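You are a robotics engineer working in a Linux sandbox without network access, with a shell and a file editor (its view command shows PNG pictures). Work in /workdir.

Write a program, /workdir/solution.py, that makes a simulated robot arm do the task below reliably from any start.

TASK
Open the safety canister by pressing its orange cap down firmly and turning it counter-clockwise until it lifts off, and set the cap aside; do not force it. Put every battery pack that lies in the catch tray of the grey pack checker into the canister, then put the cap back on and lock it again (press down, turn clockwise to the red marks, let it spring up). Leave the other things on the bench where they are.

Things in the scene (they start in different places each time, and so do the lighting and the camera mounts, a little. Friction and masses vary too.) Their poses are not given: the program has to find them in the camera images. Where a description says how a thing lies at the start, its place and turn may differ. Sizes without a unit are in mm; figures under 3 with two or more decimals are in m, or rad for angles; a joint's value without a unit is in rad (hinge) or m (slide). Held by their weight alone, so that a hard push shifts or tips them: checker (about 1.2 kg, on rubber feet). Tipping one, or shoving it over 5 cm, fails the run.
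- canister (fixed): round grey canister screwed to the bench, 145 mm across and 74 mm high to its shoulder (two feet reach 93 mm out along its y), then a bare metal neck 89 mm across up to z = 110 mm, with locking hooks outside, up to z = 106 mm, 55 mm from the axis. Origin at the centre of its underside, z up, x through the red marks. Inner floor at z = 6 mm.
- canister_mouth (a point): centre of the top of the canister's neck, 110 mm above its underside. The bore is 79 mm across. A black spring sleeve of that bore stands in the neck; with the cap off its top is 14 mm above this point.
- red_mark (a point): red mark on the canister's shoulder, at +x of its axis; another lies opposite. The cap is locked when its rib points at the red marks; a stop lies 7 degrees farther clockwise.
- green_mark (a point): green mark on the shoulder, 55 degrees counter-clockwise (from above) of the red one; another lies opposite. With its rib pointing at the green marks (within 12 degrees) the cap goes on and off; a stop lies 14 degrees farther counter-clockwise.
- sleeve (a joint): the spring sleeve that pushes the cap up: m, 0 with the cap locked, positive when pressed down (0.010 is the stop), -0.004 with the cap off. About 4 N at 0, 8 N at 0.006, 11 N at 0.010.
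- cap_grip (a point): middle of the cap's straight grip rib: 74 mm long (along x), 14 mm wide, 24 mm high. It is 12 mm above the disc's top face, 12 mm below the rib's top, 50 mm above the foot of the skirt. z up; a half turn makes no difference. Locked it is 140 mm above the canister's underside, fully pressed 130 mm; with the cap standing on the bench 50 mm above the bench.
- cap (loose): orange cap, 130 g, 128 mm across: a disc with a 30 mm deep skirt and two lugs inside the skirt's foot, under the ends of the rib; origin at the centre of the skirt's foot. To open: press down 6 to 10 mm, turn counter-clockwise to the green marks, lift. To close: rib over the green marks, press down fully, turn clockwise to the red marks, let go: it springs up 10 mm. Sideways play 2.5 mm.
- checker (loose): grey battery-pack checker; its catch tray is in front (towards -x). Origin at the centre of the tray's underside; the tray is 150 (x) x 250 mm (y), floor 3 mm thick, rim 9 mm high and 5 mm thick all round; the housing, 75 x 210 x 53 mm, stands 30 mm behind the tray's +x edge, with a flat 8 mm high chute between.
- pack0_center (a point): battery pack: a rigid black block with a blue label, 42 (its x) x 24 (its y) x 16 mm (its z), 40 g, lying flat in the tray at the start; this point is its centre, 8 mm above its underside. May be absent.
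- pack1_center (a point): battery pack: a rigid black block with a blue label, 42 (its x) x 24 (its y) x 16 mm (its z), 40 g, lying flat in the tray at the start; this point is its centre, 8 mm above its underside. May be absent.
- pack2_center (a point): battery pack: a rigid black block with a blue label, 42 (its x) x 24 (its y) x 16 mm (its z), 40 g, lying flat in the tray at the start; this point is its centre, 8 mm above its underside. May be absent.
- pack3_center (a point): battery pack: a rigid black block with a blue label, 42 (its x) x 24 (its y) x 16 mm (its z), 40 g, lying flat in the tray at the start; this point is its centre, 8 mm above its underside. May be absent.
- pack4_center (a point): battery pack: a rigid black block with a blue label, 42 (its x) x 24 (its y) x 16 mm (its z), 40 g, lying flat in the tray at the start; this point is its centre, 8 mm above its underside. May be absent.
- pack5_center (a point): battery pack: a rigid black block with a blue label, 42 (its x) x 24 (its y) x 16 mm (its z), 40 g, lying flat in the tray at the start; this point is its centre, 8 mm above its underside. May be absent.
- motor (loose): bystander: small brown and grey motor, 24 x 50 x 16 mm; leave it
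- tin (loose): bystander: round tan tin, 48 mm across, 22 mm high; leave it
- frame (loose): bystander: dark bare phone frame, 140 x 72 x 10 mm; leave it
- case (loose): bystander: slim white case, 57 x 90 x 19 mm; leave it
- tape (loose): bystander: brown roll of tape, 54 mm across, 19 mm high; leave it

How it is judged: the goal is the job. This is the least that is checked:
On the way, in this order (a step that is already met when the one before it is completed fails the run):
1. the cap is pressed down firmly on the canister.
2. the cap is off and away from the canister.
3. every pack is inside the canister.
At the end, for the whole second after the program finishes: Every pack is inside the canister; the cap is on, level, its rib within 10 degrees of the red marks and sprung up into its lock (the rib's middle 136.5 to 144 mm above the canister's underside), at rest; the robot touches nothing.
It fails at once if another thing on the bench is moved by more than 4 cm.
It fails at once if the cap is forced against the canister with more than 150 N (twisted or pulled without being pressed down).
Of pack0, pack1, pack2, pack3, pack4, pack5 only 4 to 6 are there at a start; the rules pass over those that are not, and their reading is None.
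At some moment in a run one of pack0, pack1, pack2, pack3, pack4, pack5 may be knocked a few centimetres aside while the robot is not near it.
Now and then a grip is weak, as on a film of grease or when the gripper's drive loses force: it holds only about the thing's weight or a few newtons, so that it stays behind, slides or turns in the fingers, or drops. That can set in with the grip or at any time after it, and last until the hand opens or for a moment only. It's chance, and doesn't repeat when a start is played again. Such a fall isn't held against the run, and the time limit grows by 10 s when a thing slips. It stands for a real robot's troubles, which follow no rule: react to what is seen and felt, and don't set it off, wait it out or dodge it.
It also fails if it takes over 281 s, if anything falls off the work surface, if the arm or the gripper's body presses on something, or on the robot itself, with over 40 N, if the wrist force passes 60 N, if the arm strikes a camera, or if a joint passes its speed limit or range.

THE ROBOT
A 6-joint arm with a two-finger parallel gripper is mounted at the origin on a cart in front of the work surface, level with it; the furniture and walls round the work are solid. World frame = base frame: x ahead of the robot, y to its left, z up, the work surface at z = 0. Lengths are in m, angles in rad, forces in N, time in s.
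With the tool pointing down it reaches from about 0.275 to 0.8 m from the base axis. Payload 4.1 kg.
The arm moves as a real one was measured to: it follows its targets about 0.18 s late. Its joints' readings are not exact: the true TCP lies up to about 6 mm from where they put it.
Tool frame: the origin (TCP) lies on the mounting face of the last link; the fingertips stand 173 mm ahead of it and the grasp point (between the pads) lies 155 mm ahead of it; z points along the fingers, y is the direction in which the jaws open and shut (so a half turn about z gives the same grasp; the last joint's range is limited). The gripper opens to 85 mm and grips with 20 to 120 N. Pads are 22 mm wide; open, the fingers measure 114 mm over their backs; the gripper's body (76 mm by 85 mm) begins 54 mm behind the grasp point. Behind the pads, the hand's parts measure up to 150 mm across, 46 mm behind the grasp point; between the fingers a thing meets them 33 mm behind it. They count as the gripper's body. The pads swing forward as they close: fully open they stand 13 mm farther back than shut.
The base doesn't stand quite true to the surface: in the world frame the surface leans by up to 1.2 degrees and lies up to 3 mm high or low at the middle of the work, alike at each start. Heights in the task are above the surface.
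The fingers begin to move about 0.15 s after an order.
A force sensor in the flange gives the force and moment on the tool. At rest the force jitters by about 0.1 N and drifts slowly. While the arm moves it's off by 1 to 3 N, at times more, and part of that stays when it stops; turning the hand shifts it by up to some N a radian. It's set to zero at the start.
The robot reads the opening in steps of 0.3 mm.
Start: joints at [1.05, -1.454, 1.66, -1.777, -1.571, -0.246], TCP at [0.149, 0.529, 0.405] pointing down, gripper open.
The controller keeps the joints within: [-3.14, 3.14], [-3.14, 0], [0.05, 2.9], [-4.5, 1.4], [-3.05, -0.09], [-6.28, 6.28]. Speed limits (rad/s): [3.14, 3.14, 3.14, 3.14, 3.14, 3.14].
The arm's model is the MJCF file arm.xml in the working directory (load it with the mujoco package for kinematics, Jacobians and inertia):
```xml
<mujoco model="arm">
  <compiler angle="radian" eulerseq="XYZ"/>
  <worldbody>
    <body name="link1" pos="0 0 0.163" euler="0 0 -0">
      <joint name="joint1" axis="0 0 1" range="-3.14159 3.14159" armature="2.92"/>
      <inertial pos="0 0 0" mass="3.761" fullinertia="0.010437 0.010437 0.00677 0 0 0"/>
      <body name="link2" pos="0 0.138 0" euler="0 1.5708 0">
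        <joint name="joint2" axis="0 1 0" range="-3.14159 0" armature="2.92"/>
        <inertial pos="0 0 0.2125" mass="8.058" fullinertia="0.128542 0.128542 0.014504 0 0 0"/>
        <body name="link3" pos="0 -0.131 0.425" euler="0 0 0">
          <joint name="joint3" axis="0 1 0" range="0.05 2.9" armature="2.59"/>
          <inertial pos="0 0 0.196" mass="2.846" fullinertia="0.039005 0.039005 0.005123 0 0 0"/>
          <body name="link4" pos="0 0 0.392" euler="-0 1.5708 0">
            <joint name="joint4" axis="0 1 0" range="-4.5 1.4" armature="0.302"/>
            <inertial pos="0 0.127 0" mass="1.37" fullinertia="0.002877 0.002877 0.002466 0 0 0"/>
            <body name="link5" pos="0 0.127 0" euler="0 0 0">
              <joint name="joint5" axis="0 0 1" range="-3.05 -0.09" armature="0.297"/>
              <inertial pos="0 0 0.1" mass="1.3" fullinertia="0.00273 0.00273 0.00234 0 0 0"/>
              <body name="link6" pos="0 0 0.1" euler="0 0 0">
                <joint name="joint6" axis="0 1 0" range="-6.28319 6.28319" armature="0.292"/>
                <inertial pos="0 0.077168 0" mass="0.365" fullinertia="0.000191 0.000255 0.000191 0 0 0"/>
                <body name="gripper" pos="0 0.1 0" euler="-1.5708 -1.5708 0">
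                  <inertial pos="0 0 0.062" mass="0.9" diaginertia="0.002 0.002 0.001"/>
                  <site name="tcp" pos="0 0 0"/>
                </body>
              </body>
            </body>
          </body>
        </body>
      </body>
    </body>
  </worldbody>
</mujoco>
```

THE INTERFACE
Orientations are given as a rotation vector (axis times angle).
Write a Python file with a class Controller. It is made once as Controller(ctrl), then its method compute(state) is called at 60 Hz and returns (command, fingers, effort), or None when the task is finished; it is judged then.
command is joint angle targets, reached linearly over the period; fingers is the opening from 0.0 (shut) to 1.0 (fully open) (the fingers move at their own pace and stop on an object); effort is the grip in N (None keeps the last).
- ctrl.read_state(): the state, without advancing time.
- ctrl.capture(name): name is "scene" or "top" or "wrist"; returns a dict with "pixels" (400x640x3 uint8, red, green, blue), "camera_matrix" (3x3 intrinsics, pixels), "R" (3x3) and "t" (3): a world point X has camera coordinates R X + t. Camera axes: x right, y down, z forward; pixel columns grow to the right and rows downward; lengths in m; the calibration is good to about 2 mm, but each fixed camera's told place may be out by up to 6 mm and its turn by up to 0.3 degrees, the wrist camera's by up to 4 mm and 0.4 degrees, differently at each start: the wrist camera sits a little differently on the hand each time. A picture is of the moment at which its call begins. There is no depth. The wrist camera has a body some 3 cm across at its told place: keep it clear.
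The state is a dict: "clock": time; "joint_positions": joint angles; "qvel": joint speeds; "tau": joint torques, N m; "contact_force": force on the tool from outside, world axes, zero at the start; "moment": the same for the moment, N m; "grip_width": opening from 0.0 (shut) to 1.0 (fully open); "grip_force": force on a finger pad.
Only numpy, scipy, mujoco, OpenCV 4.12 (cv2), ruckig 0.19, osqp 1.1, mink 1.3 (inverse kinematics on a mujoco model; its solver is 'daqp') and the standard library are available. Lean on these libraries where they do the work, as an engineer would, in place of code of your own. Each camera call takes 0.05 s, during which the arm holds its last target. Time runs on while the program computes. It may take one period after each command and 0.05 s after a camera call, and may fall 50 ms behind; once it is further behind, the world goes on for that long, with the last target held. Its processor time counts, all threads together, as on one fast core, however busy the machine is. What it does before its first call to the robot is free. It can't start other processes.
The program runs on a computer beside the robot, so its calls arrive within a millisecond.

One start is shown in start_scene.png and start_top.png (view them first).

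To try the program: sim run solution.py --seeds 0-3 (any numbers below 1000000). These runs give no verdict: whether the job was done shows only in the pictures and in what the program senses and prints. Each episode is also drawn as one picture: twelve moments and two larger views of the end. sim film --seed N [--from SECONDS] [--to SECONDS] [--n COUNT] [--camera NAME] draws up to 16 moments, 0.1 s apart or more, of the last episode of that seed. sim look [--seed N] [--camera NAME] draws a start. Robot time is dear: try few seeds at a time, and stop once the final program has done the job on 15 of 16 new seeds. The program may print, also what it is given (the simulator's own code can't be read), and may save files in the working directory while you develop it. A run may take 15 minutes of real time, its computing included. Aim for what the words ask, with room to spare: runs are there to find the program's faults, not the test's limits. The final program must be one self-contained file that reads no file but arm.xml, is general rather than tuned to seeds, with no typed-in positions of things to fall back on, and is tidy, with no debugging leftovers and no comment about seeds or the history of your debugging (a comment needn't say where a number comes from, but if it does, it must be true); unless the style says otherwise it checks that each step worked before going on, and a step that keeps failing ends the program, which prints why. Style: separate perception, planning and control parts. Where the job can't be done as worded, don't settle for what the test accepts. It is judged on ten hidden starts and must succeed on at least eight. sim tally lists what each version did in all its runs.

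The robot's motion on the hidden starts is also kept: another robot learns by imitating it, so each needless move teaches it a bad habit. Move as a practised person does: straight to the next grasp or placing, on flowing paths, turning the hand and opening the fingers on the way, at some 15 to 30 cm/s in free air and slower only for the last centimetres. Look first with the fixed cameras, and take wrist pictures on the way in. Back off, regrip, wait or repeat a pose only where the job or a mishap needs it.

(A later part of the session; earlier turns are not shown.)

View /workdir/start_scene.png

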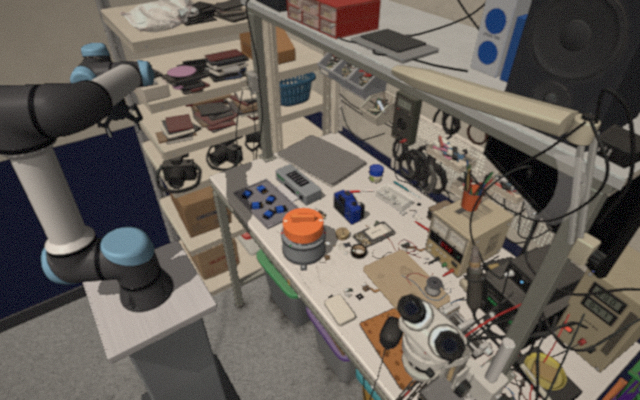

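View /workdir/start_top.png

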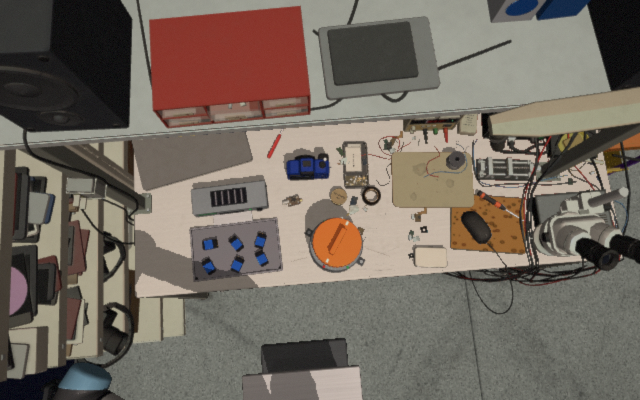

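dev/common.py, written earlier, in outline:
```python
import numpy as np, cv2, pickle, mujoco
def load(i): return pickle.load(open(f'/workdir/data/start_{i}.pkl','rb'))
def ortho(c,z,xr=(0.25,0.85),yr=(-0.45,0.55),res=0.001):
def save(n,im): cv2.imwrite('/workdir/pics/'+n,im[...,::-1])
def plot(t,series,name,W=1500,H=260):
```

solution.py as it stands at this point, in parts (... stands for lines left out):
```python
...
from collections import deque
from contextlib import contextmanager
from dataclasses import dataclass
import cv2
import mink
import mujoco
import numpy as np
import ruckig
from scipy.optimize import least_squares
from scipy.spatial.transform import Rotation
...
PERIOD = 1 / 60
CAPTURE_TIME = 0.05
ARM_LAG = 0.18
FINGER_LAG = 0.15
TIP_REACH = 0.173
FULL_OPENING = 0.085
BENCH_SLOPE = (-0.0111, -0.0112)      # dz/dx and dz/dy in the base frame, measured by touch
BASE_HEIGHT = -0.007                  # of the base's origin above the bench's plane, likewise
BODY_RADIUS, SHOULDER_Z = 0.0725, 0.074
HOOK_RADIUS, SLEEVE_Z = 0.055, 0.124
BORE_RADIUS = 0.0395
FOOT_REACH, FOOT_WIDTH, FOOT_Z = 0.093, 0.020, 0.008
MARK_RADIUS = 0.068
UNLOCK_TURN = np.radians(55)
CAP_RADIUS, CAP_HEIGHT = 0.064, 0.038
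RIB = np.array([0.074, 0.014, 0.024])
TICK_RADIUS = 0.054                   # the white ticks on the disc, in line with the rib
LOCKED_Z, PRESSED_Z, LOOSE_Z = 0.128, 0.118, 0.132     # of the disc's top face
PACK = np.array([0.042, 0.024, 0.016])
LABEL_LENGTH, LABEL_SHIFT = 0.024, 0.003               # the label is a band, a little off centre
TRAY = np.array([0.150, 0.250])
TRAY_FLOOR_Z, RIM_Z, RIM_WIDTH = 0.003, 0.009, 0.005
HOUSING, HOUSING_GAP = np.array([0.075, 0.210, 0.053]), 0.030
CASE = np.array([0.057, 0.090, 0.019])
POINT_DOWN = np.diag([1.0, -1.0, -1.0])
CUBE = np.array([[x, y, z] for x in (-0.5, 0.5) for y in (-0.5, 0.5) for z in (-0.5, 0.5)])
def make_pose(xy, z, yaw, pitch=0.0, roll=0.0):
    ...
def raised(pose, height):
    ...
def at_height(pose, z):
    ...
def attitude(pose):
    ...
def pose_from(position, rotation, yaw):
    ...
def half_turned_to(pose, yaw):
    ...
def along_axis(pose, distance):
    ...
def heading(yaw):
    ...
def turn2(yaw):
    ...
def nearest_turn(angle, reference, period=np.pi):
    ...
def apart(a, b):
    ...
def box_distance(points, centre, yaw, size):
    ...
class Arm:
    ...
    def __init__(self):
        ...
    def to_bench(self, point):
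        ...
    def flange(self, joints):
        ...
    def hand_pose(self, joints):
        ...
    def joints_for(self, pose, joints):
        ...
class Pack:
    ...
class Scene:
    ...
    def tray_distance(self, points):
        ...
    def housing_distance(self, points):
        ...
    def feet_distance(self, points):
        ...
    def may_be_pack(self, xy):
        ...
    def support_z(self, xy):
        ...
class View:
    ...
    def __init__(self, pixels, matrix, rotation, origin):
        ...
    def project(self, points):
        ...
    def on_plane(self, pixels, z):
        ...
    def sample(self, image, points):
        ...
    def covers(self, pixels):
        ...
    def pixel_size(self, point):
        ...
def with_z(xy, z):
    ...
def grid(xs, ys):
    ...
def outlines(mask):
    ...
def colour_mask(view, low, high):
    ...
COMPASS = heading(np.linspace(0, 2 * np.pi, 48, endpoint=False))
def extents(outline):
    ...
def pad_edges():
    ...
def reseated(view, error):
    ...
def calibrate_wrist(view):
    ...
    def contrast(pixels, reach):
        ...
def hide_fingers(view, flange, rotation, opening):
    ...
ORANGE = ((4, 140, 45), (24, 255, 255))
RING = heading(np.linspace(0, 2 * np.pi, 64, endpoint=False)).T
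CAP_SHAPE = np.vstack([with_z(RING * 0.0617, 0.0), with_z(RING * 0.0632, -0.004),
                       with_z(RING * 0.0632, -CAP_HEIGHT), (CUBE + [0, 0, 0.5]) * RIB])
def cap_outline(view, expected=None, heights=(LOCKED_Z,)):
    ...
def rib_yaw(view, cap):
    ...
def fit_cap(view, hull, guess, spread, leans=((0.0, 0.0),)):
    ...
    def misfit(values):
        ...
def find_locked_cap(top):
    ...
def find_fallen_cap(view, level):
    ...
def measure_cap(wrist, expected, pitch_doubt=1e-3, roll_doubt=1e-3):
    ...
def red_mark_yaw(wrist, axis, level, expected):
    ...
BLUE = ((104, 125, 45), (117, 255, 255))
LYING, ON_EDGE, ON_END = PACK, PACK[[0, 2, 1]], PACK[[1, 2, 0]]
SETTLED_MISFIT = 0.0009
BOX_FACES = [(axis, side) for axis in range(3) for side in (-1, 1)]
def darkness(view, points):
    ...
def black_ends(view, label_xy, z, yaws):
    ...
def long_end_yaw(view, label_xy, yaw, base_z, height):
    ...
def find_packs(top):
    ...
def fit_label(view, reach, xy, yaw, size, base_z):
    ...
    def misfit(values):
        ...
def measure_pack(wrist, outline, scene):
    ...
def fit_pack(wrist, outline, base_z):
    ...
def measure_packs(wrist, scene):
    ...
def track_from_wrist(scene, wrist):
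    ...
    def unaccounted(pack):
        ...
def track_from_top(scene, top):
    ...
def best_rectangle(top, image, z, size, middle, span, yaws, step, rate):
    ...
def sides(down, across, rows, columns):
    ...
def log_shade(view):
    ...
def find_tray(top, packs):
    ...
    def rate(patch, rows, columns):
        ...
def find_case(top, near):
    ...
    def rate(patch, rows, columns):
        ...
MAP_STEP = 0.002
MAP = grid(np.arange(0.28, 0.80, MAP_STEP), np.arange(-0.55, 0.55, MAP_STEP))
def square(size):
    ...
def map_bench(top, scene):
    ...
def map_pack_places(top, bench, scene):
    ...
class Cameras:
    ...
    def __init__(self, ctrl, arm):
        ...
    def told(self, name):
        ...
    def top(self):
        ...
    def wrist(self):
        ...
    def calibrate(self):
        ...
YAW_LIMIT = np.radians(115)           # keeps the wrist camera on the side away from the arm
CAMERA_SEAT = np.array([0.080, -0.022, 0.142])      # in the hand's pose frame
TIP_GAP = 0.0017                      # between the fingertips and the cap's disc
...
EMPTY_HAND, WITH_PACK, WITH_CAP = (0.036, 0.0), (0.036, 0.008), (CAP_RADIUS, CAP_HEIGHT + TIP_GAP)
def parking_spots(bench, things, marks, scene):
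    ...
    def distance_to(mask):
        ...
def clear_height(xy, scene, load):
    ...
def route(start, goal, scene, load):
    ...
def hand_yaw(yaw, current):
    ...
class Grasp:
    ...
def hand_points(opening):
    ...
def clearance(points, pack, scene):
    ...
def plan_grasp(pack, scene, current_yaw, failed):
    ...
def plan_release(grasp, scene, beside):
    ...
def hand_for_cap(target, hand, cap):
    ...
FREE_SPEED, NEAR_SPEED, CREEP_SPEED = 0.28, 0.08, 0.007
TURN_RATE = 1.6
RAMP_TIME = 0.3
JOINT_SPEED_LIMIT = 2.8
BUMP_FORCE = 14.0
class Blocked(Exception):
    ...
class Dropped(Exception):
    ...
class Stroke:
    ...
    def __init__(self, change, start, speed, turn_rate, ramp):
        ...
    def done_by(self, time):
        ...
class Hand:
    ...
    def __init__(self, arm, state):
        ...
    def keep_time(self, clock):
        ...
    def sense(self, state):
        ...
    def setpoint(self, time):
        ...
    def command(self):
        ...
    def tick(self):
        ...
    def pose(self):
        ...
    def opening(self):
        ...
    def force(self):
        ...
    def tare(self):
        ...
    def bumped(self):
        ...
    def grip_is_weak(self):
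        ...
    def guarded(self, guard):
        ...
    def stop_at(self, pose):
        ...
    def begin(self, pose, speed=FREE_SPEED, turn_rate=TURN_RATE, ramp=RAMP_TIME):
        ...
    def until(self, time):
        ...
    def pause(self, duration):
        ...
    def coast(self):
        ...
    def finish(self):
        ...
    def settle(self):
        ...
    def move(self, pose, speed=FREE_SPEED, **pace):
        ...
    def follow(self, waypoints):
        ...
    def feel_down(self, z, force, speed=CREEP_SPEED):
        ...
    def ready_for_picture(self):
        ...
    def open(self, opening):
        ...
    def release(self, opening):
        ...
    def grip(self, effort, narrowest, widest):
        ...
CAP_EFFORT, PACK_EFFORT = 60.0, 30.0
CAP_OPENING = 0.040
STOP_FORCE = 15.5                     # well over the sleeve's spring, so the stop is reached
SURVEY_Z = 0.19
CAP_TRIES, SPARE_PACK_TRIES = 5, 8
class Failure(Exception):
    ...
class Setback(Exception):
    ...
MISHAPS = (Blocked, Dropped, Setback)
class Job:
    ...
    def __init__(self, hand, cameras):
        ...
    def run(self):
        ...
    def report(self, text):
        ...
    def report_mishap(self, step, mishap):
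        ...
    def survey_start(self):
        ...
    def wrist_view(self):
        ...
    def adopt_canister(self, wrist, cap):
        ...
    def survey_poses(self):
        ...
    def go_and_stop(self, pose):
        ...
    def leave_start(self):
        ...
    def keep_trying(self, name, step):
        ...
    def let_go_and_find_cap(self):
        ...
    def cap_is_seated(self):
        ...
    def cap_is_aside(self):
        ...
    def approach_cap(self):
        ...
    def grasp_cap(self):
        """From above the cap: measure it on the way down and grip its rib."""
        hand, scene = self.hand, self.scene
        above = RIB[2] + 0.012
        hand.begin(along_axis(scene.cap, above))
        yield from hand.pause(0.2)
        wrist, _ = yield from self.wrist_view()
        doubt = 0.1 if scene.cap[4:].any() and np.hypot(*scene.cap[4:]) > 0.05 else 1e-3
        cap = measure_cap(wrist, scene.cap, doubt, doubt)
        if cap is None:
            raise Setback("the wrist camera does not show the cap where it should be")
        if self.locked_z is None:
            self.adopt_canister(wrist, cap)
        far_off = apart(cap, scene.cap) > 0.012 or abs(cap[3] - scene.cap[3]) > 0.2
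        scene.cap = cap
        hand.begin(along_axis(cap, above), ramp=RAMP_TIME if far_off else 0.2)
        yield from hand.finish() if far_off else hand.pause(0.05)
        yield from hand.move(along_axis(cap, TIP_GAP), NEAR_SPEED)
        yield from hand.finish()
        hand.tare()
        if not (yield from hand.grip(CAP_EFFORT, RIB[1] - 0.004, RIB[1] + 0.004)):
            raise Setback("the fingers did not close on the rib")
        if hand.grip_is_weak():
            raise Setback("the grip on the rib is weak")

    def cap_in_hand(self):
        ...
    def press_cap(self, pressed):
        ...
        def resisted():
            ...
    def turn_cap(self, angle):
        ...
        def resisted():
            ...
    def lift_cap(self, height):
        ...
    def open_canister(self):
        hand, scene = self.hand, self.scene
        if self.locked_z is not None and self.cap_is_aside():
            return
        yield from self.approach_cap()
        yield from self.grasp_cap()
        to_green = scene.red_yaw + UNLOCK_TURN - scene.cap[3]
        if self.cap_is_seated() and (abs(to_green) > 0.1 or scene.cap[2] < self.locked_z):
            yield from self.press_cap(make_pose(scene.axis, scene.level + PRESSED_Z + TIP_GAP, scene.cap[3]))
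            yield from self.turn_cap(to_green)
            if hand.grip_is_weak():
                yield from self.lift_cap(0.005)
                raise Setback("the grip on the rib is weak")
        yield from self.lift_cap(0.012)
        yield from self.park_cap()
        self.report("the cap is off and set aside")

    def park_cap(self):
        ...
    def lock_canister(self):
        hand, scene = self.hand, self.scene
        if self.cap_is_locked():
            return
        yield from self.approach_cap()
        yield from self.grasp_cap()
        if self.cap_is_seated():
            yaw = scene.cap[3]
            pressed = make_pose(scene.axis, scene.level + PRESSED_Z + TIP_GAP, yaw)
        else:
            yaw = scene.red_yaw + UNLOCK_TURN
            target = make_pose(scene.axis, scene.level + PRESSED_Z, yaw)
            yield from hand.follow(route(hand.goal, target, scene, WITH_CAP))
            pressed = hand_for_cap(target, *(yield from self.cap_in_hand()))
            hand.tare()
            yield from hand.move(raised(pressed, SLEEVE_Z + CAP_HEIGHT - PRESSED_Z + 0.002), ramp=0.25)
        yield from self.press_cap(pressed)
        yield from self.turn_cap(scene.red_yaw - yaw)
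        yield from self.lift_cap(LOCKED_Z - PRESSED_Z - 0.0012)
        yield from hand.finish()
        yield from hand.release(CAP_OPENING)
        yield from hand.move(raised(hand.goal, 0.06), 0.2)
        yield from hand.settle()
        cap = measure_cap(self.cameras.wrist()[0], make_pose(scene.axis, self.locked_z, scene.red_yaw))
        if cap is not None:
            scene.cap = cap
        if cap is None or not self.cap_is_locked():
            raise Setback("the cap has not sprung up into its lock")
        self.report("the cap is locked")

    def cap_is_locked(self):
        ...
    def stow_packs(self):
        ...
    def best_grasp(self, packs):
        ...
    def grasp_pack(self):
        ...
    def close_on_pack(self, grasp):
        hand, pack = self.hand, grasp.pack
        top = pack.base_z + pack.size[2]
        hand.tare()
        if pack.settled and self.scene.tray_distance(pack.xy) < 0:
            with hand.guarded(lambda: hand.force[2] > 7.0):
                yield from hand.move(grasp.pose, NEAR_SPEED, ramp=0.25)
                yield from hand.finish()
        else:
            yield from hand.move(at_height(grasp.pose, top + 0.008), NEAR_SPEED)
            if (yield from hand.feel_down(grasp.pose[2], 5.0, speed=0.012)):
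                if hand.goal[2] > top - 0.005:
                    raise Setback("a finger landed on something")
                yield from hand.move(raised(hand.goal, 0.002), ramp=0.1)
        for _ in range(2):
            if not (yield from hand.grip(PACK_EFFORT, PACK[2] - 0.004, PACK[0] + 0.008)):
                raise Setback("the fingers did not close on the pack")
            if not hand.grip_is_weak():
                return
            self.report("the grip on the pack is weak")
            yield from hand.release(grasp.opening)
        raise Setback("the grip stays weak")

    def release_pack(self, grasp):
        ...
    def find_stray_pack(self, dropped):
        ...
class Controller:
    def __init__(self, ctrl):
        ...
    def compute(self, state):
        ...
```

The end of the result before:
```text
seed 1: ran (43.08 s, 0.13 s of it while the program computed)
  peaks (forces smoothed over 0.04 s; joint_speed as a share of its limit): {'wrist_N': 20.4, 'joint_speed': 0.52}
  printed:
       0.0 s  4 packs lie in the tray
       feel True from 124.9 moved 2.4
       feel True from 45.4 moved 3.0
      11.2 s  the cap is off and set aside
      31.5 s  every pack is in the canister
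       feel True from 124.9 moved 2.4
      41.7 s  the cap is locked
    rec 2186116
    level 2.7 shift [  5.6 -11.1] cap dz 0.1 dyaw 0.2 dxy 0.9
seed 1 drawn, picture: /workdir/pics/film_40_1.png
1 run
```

```bash
cd /workdir/dev; cat > show.py <<'E'
import sys,os;os.chdir('/workdir');sys.path.insert(0,'/workdir')
from common import *
import solution as S
log,pics,info=pickle.load(open(f'data/r_{sys.argv[1]}.pkl','rb'))
t0,t1=(map(float,sys.argv[2:4]) if len(sys.argv)>2 else (0,1e9))
arm=S.Arm();l=[x for x in log if t0<=x['clock']<=t1]
A=lambda k:np.array([x[k] for x in l]);t=A('clock');P=np.array([arm.hand_pose(q) for q in A('joint_positions')])
v=np.linalg.norm(np.gradient(P[:,:3],t,axis=0),axis=1)
plot(t,[('speed',v),('z',P[:,2]),('xy',P[:,:2]),('yaw',P[:,3]),('F',A('contact_force')),('w,gf',np.c_[A('grip_width')*85,A('grip_force')])],'b.png',W=1800,H=190)
ims=[]
for p in pics:
    if t0<=p['st']['clock']<=t1 and p['name']=='wrist' and p['st']['clock']>0.1:
        im=p['pixels'].copy();cv2.putText(im,'%.1f'%p['st']['clock'],(5,25),0,.8,(255,0,0),2);ims.append(im)
sheet(ims[:15],'a.png')
E
python show.py 2186116
```

View /workdir/pics/film_40_1.png

View /workdir/pics/a.png

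View /workdir/pics/b.png

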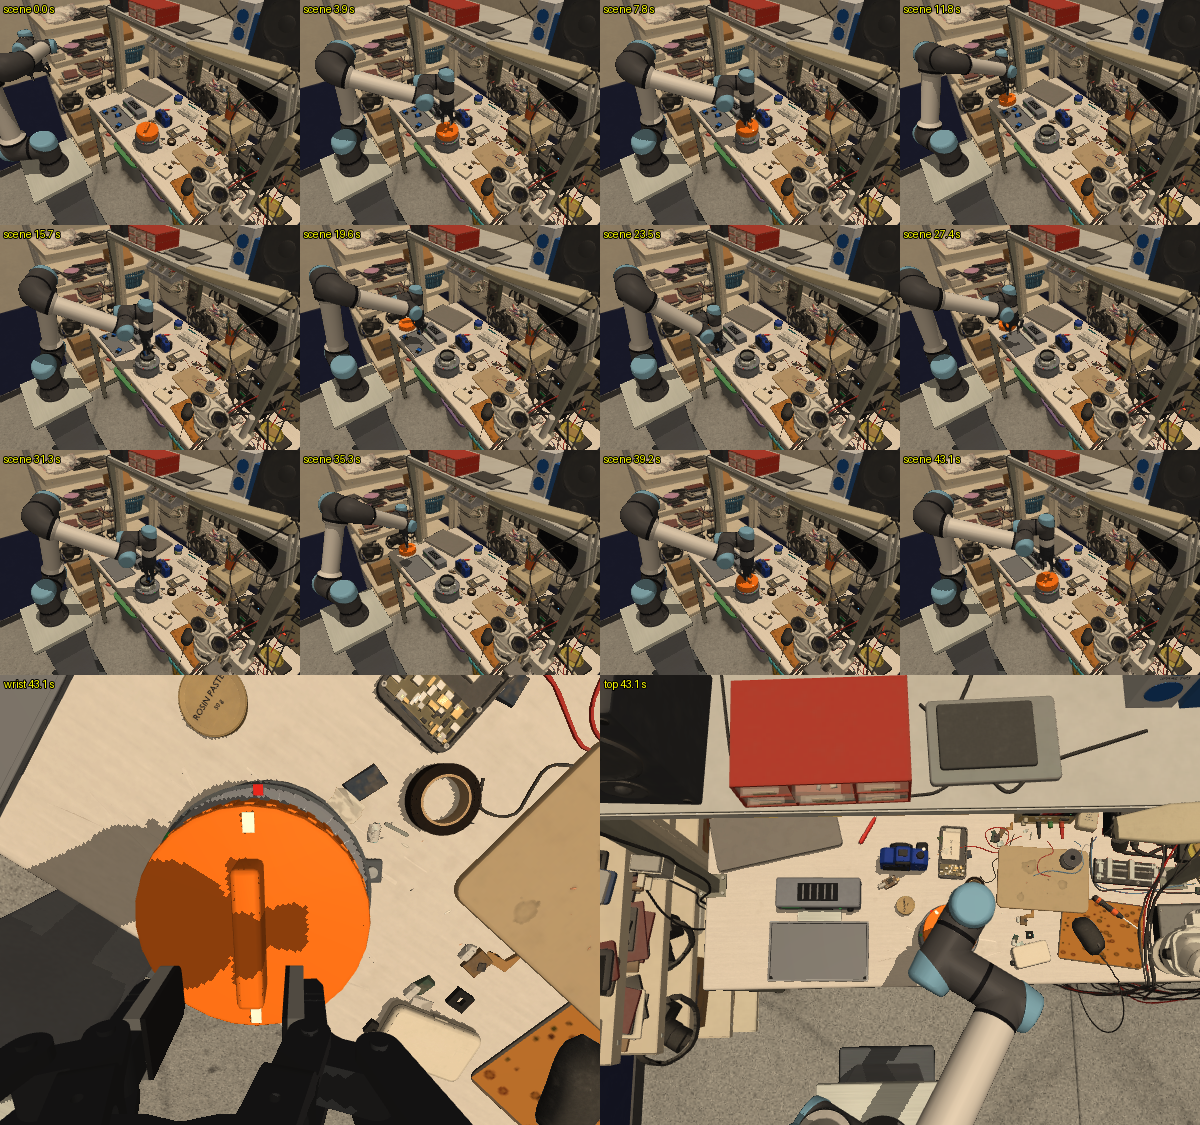

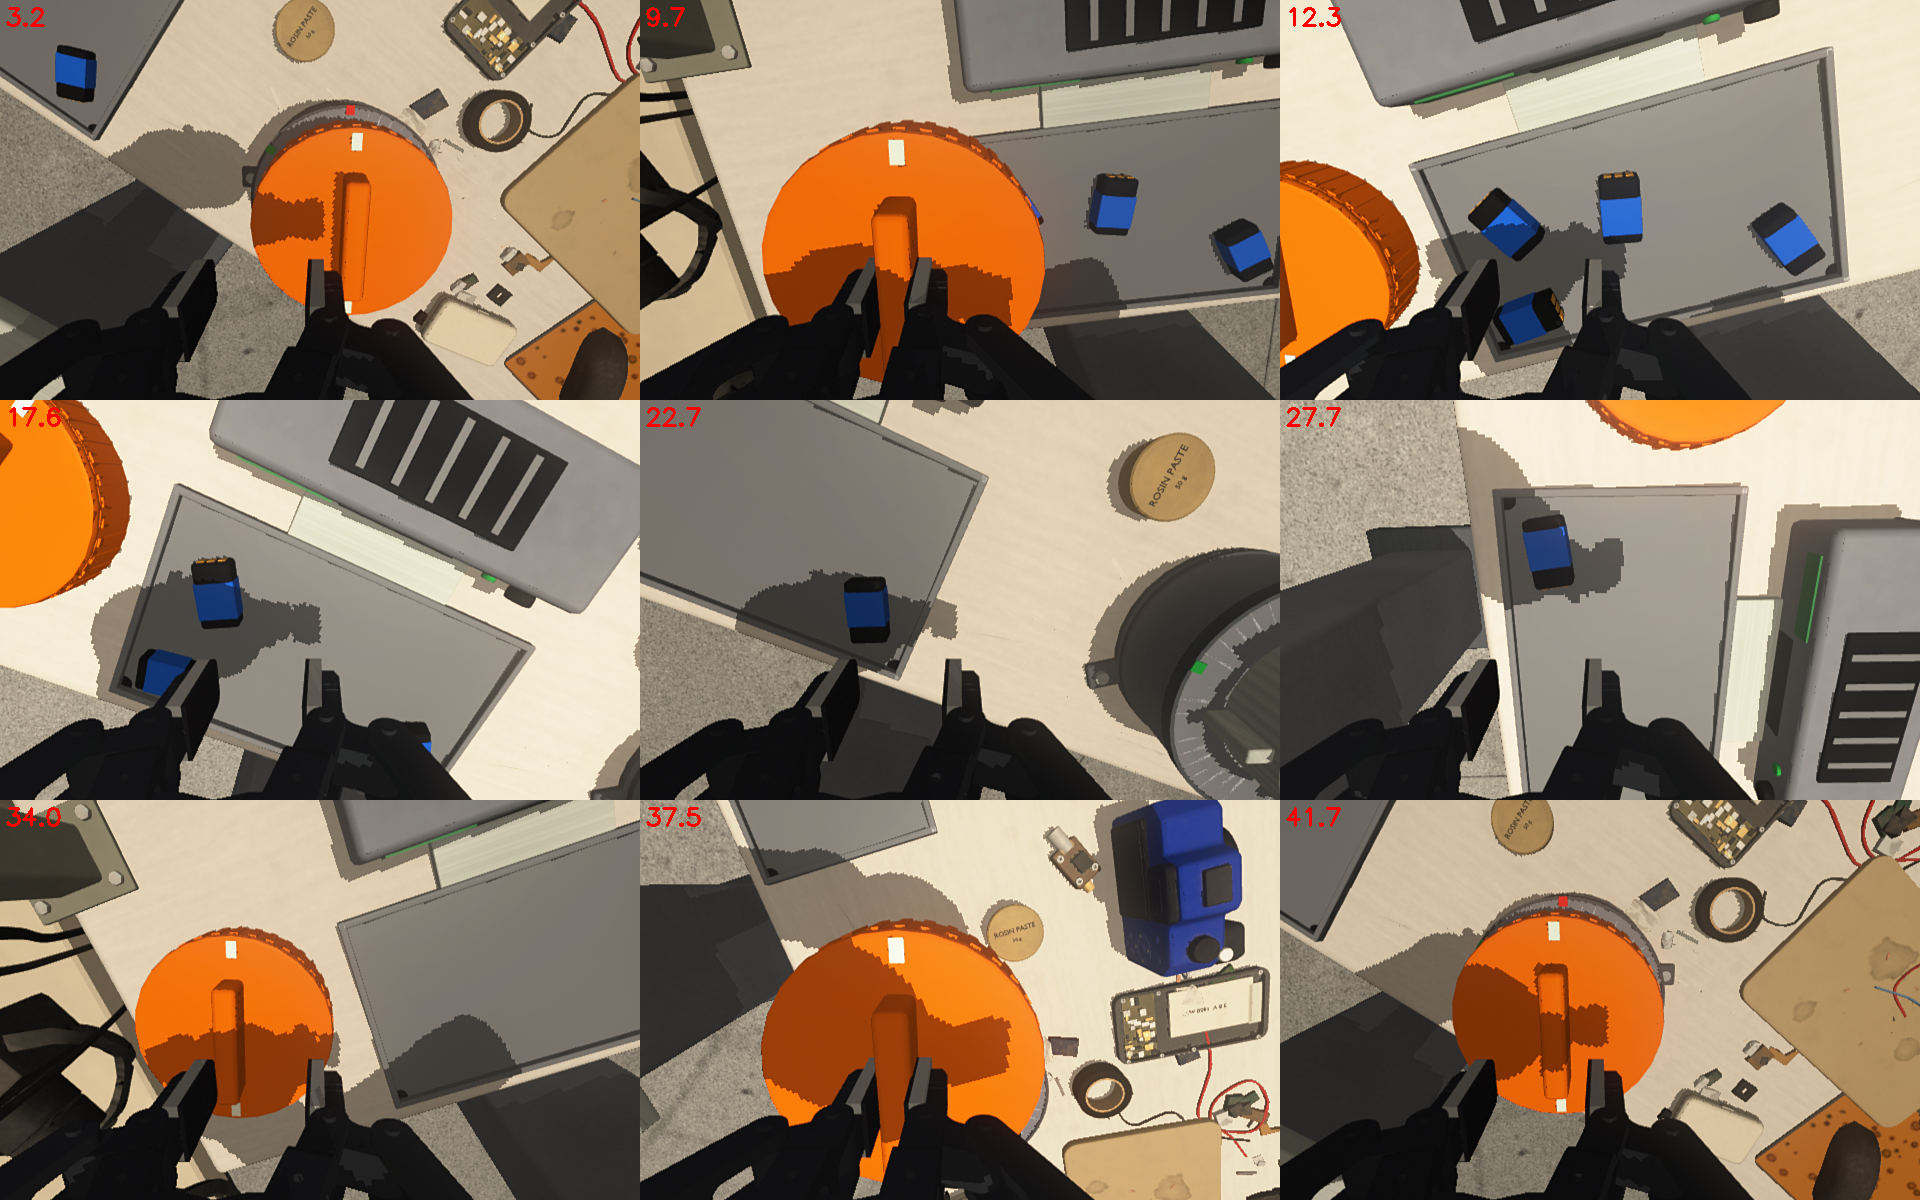

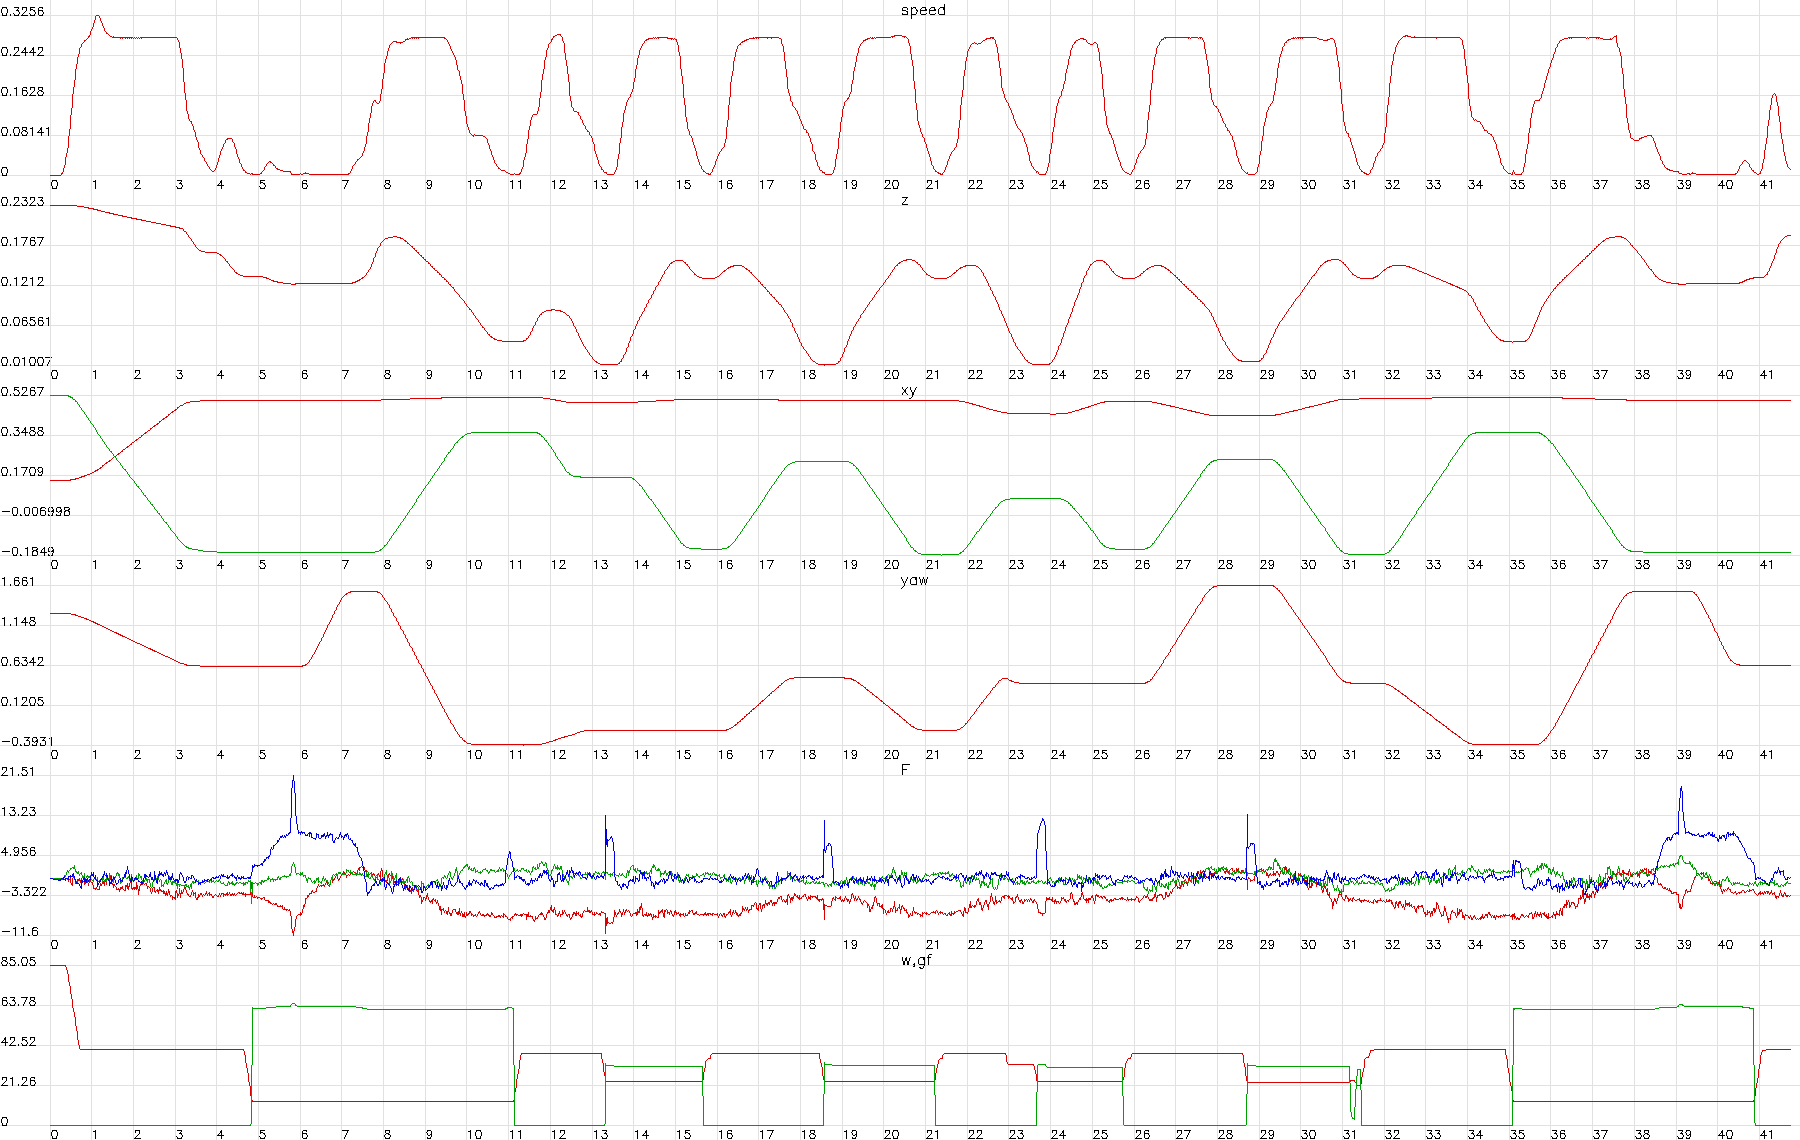

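```bash
cd /workdir; python - <<'E'
s=open('solution.py').read()
s=s.replace("apart(cap, scene.cap) > 0.012 or","apart(cap, scene.cap) > 0.022 or")
s=s.replace('''        yield from hand.move(along_axis(cap, TIP_GAP), NEAR_SPEED)
        yield from hand.finish()
''','''        yield from hand.move(along_axis(cap, TIP_GAP), NEAR_SPEED)
        yield from hand.finish()
        yield from hand.pause(0.04)
''')
s=s.replace('''                yield from hand.move(grasp.pose, NEAR_SPEED, ramp=0.25)
                yield from hand.finish()
''','''                yield from hand.move(grasp.pose, NEAR_SPEED, ramp=0.25)
                yield from hand.finish()
                yield from hand.pause(0.08)
''')
s=s.replace('''            return
        yield from self.approach_cap()
        yield from self.grasp_cap()
        if self.cap_is_seated():
''','''            return
        yield from self.approach_cap()
        if self.cap_is_aside():
            yield from hand.ready_for_picture()
            track_from_top(scene, self.cameras.top())
        if scene.packs:
            self.report("a pack is still outside")
            yield from self.stow_packs()
            yield from self.approach_cap()
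        yield from self.grasp_cap()
        if self.cap_is_seated():
''')
open('solution.py','w').write(s)
E
python dev/mk.py; sim film --seed 1 --from 30.7 --to 32.2 --n 12 --camera wrist; sim run dev/rec.py --seeds 2-5
```

```text
picture: /workdir/pics/part_0_1.png
seed 2: ran (51.28 s, 0.16 s of it while the program computed)
  peaks (forces smoothed over 0.04 s; joint_speed as a share of its limit): {'wrist_N': 22.34, 'joint_speed': 0.5}
  printed:
       0.0 s  5 packs lie in the tray
       feel True from 125.0 moved 2.4
       feel True from 45.5 moved 3.2
      10.2 s  the cap is off and set aside
       feel False from 29.8 moved 20.0
       feel False from 29.8 moved 20.0
       feel False from 29.8 moved 20.0
       feel False from 29.8 moved 20.0
      40.1 s  every pack is in the canister
       feel True from 125.0 moved 3.1
      49.9 s  the cap is locked
    rec 2187958
    level 2.8 shift [-2.3 -5.1] cap dz 0.4 dyaw 0.3 dxy 3.2
seed 3: ran (46.38 s, 0.16 s of it while the program computed)
  peaks (forces smoothed over 0.04 s; joint_speed as a share of its limit): {'wrist_N': 19.86, 'joint_speed': 0.35}
  printed:
       0.0 s  4 packs lie in the tray
       feel True from 125.0 moved 2.4
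       feel True from 45.5 moved 3.0
       9.6 s  the cap is off and set aside
      13.0 s  could not stow a pack: dropped
       feel False from 29.8 moved 20.0
      17.7 s  could not stow a pack: dropped
      36.9 s  every pack is in the canister
       feel True from 125.0 moved 2.6
      45.0 s  the cap is locked
    rec 2187885
    level 2.8 shift [1.9 1.8] cap dz -0.1 dyaw 0.2 dxy 0.3
seed 4: ran (46.78 s, 0.18 s of it while the program computed)
  peaks (forces smoothed over 0.04 s; joint_speed as a share of its limit): {'wrist_N': 18.88, 'joint_speed': 0.51}
  printed:
       0.0 s  4 packs lie in the tray
       feel True from 124.6 moved 2.4
       feel True from 45.1 moved 3.0
       9.6 s  the cap is off and set aside
       feel False from 29.4 moved 20.0
      32.0 s  could not stow a pack: dropped
      37.2 s  every pack is in the canister
       feel True from 124.6 moved 2.2
      45.4 s  the cap is locked
    rec 2187882
    level 2.4 shift [ 8.  -5.7] cap dz -0.1 dyaw 0.1 dxy 0.8
seed 5: ran (55.99 s, 0.16 s of it while the program computed)
  peaks (forces smoothed over 0.04 s; joint_speed as a share of its limit): {'wrist_N': 18.51, 'joint_speed': 0.43}
  printed:
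       0.0 s  6 packs lie in the tray
       feel True from 124.9 moved 2.4
       feel True from 45.4 moved 3.1
      10.6 s  the cap is off and set aside
       feel False from 29.7 moved 20.0
      37.9 s  could not stow a pack: the pack is not where it was
       feel False from 29.7 moved 20.0
      44.6 s  every pack is in the canister
       feel True from 124.9 moved 2.4
      54.6 s  the cap is locked
    rec 2188075
    level 2.7 shift [ 3.2 -3.9] cap dz -0.0 dyaw 0.1 dxy 0.9
seed 2 drawn, picture: /workdir/pics/film_44_2.png
seed 3 drawn, picture: /workdir/pics/film_44_3.png
seed 4 drawn, picture: /workdir/pics/film_44_4.png
seed 5 drawn, picture: /workdir/pics/film_44_5.png
4 run
```

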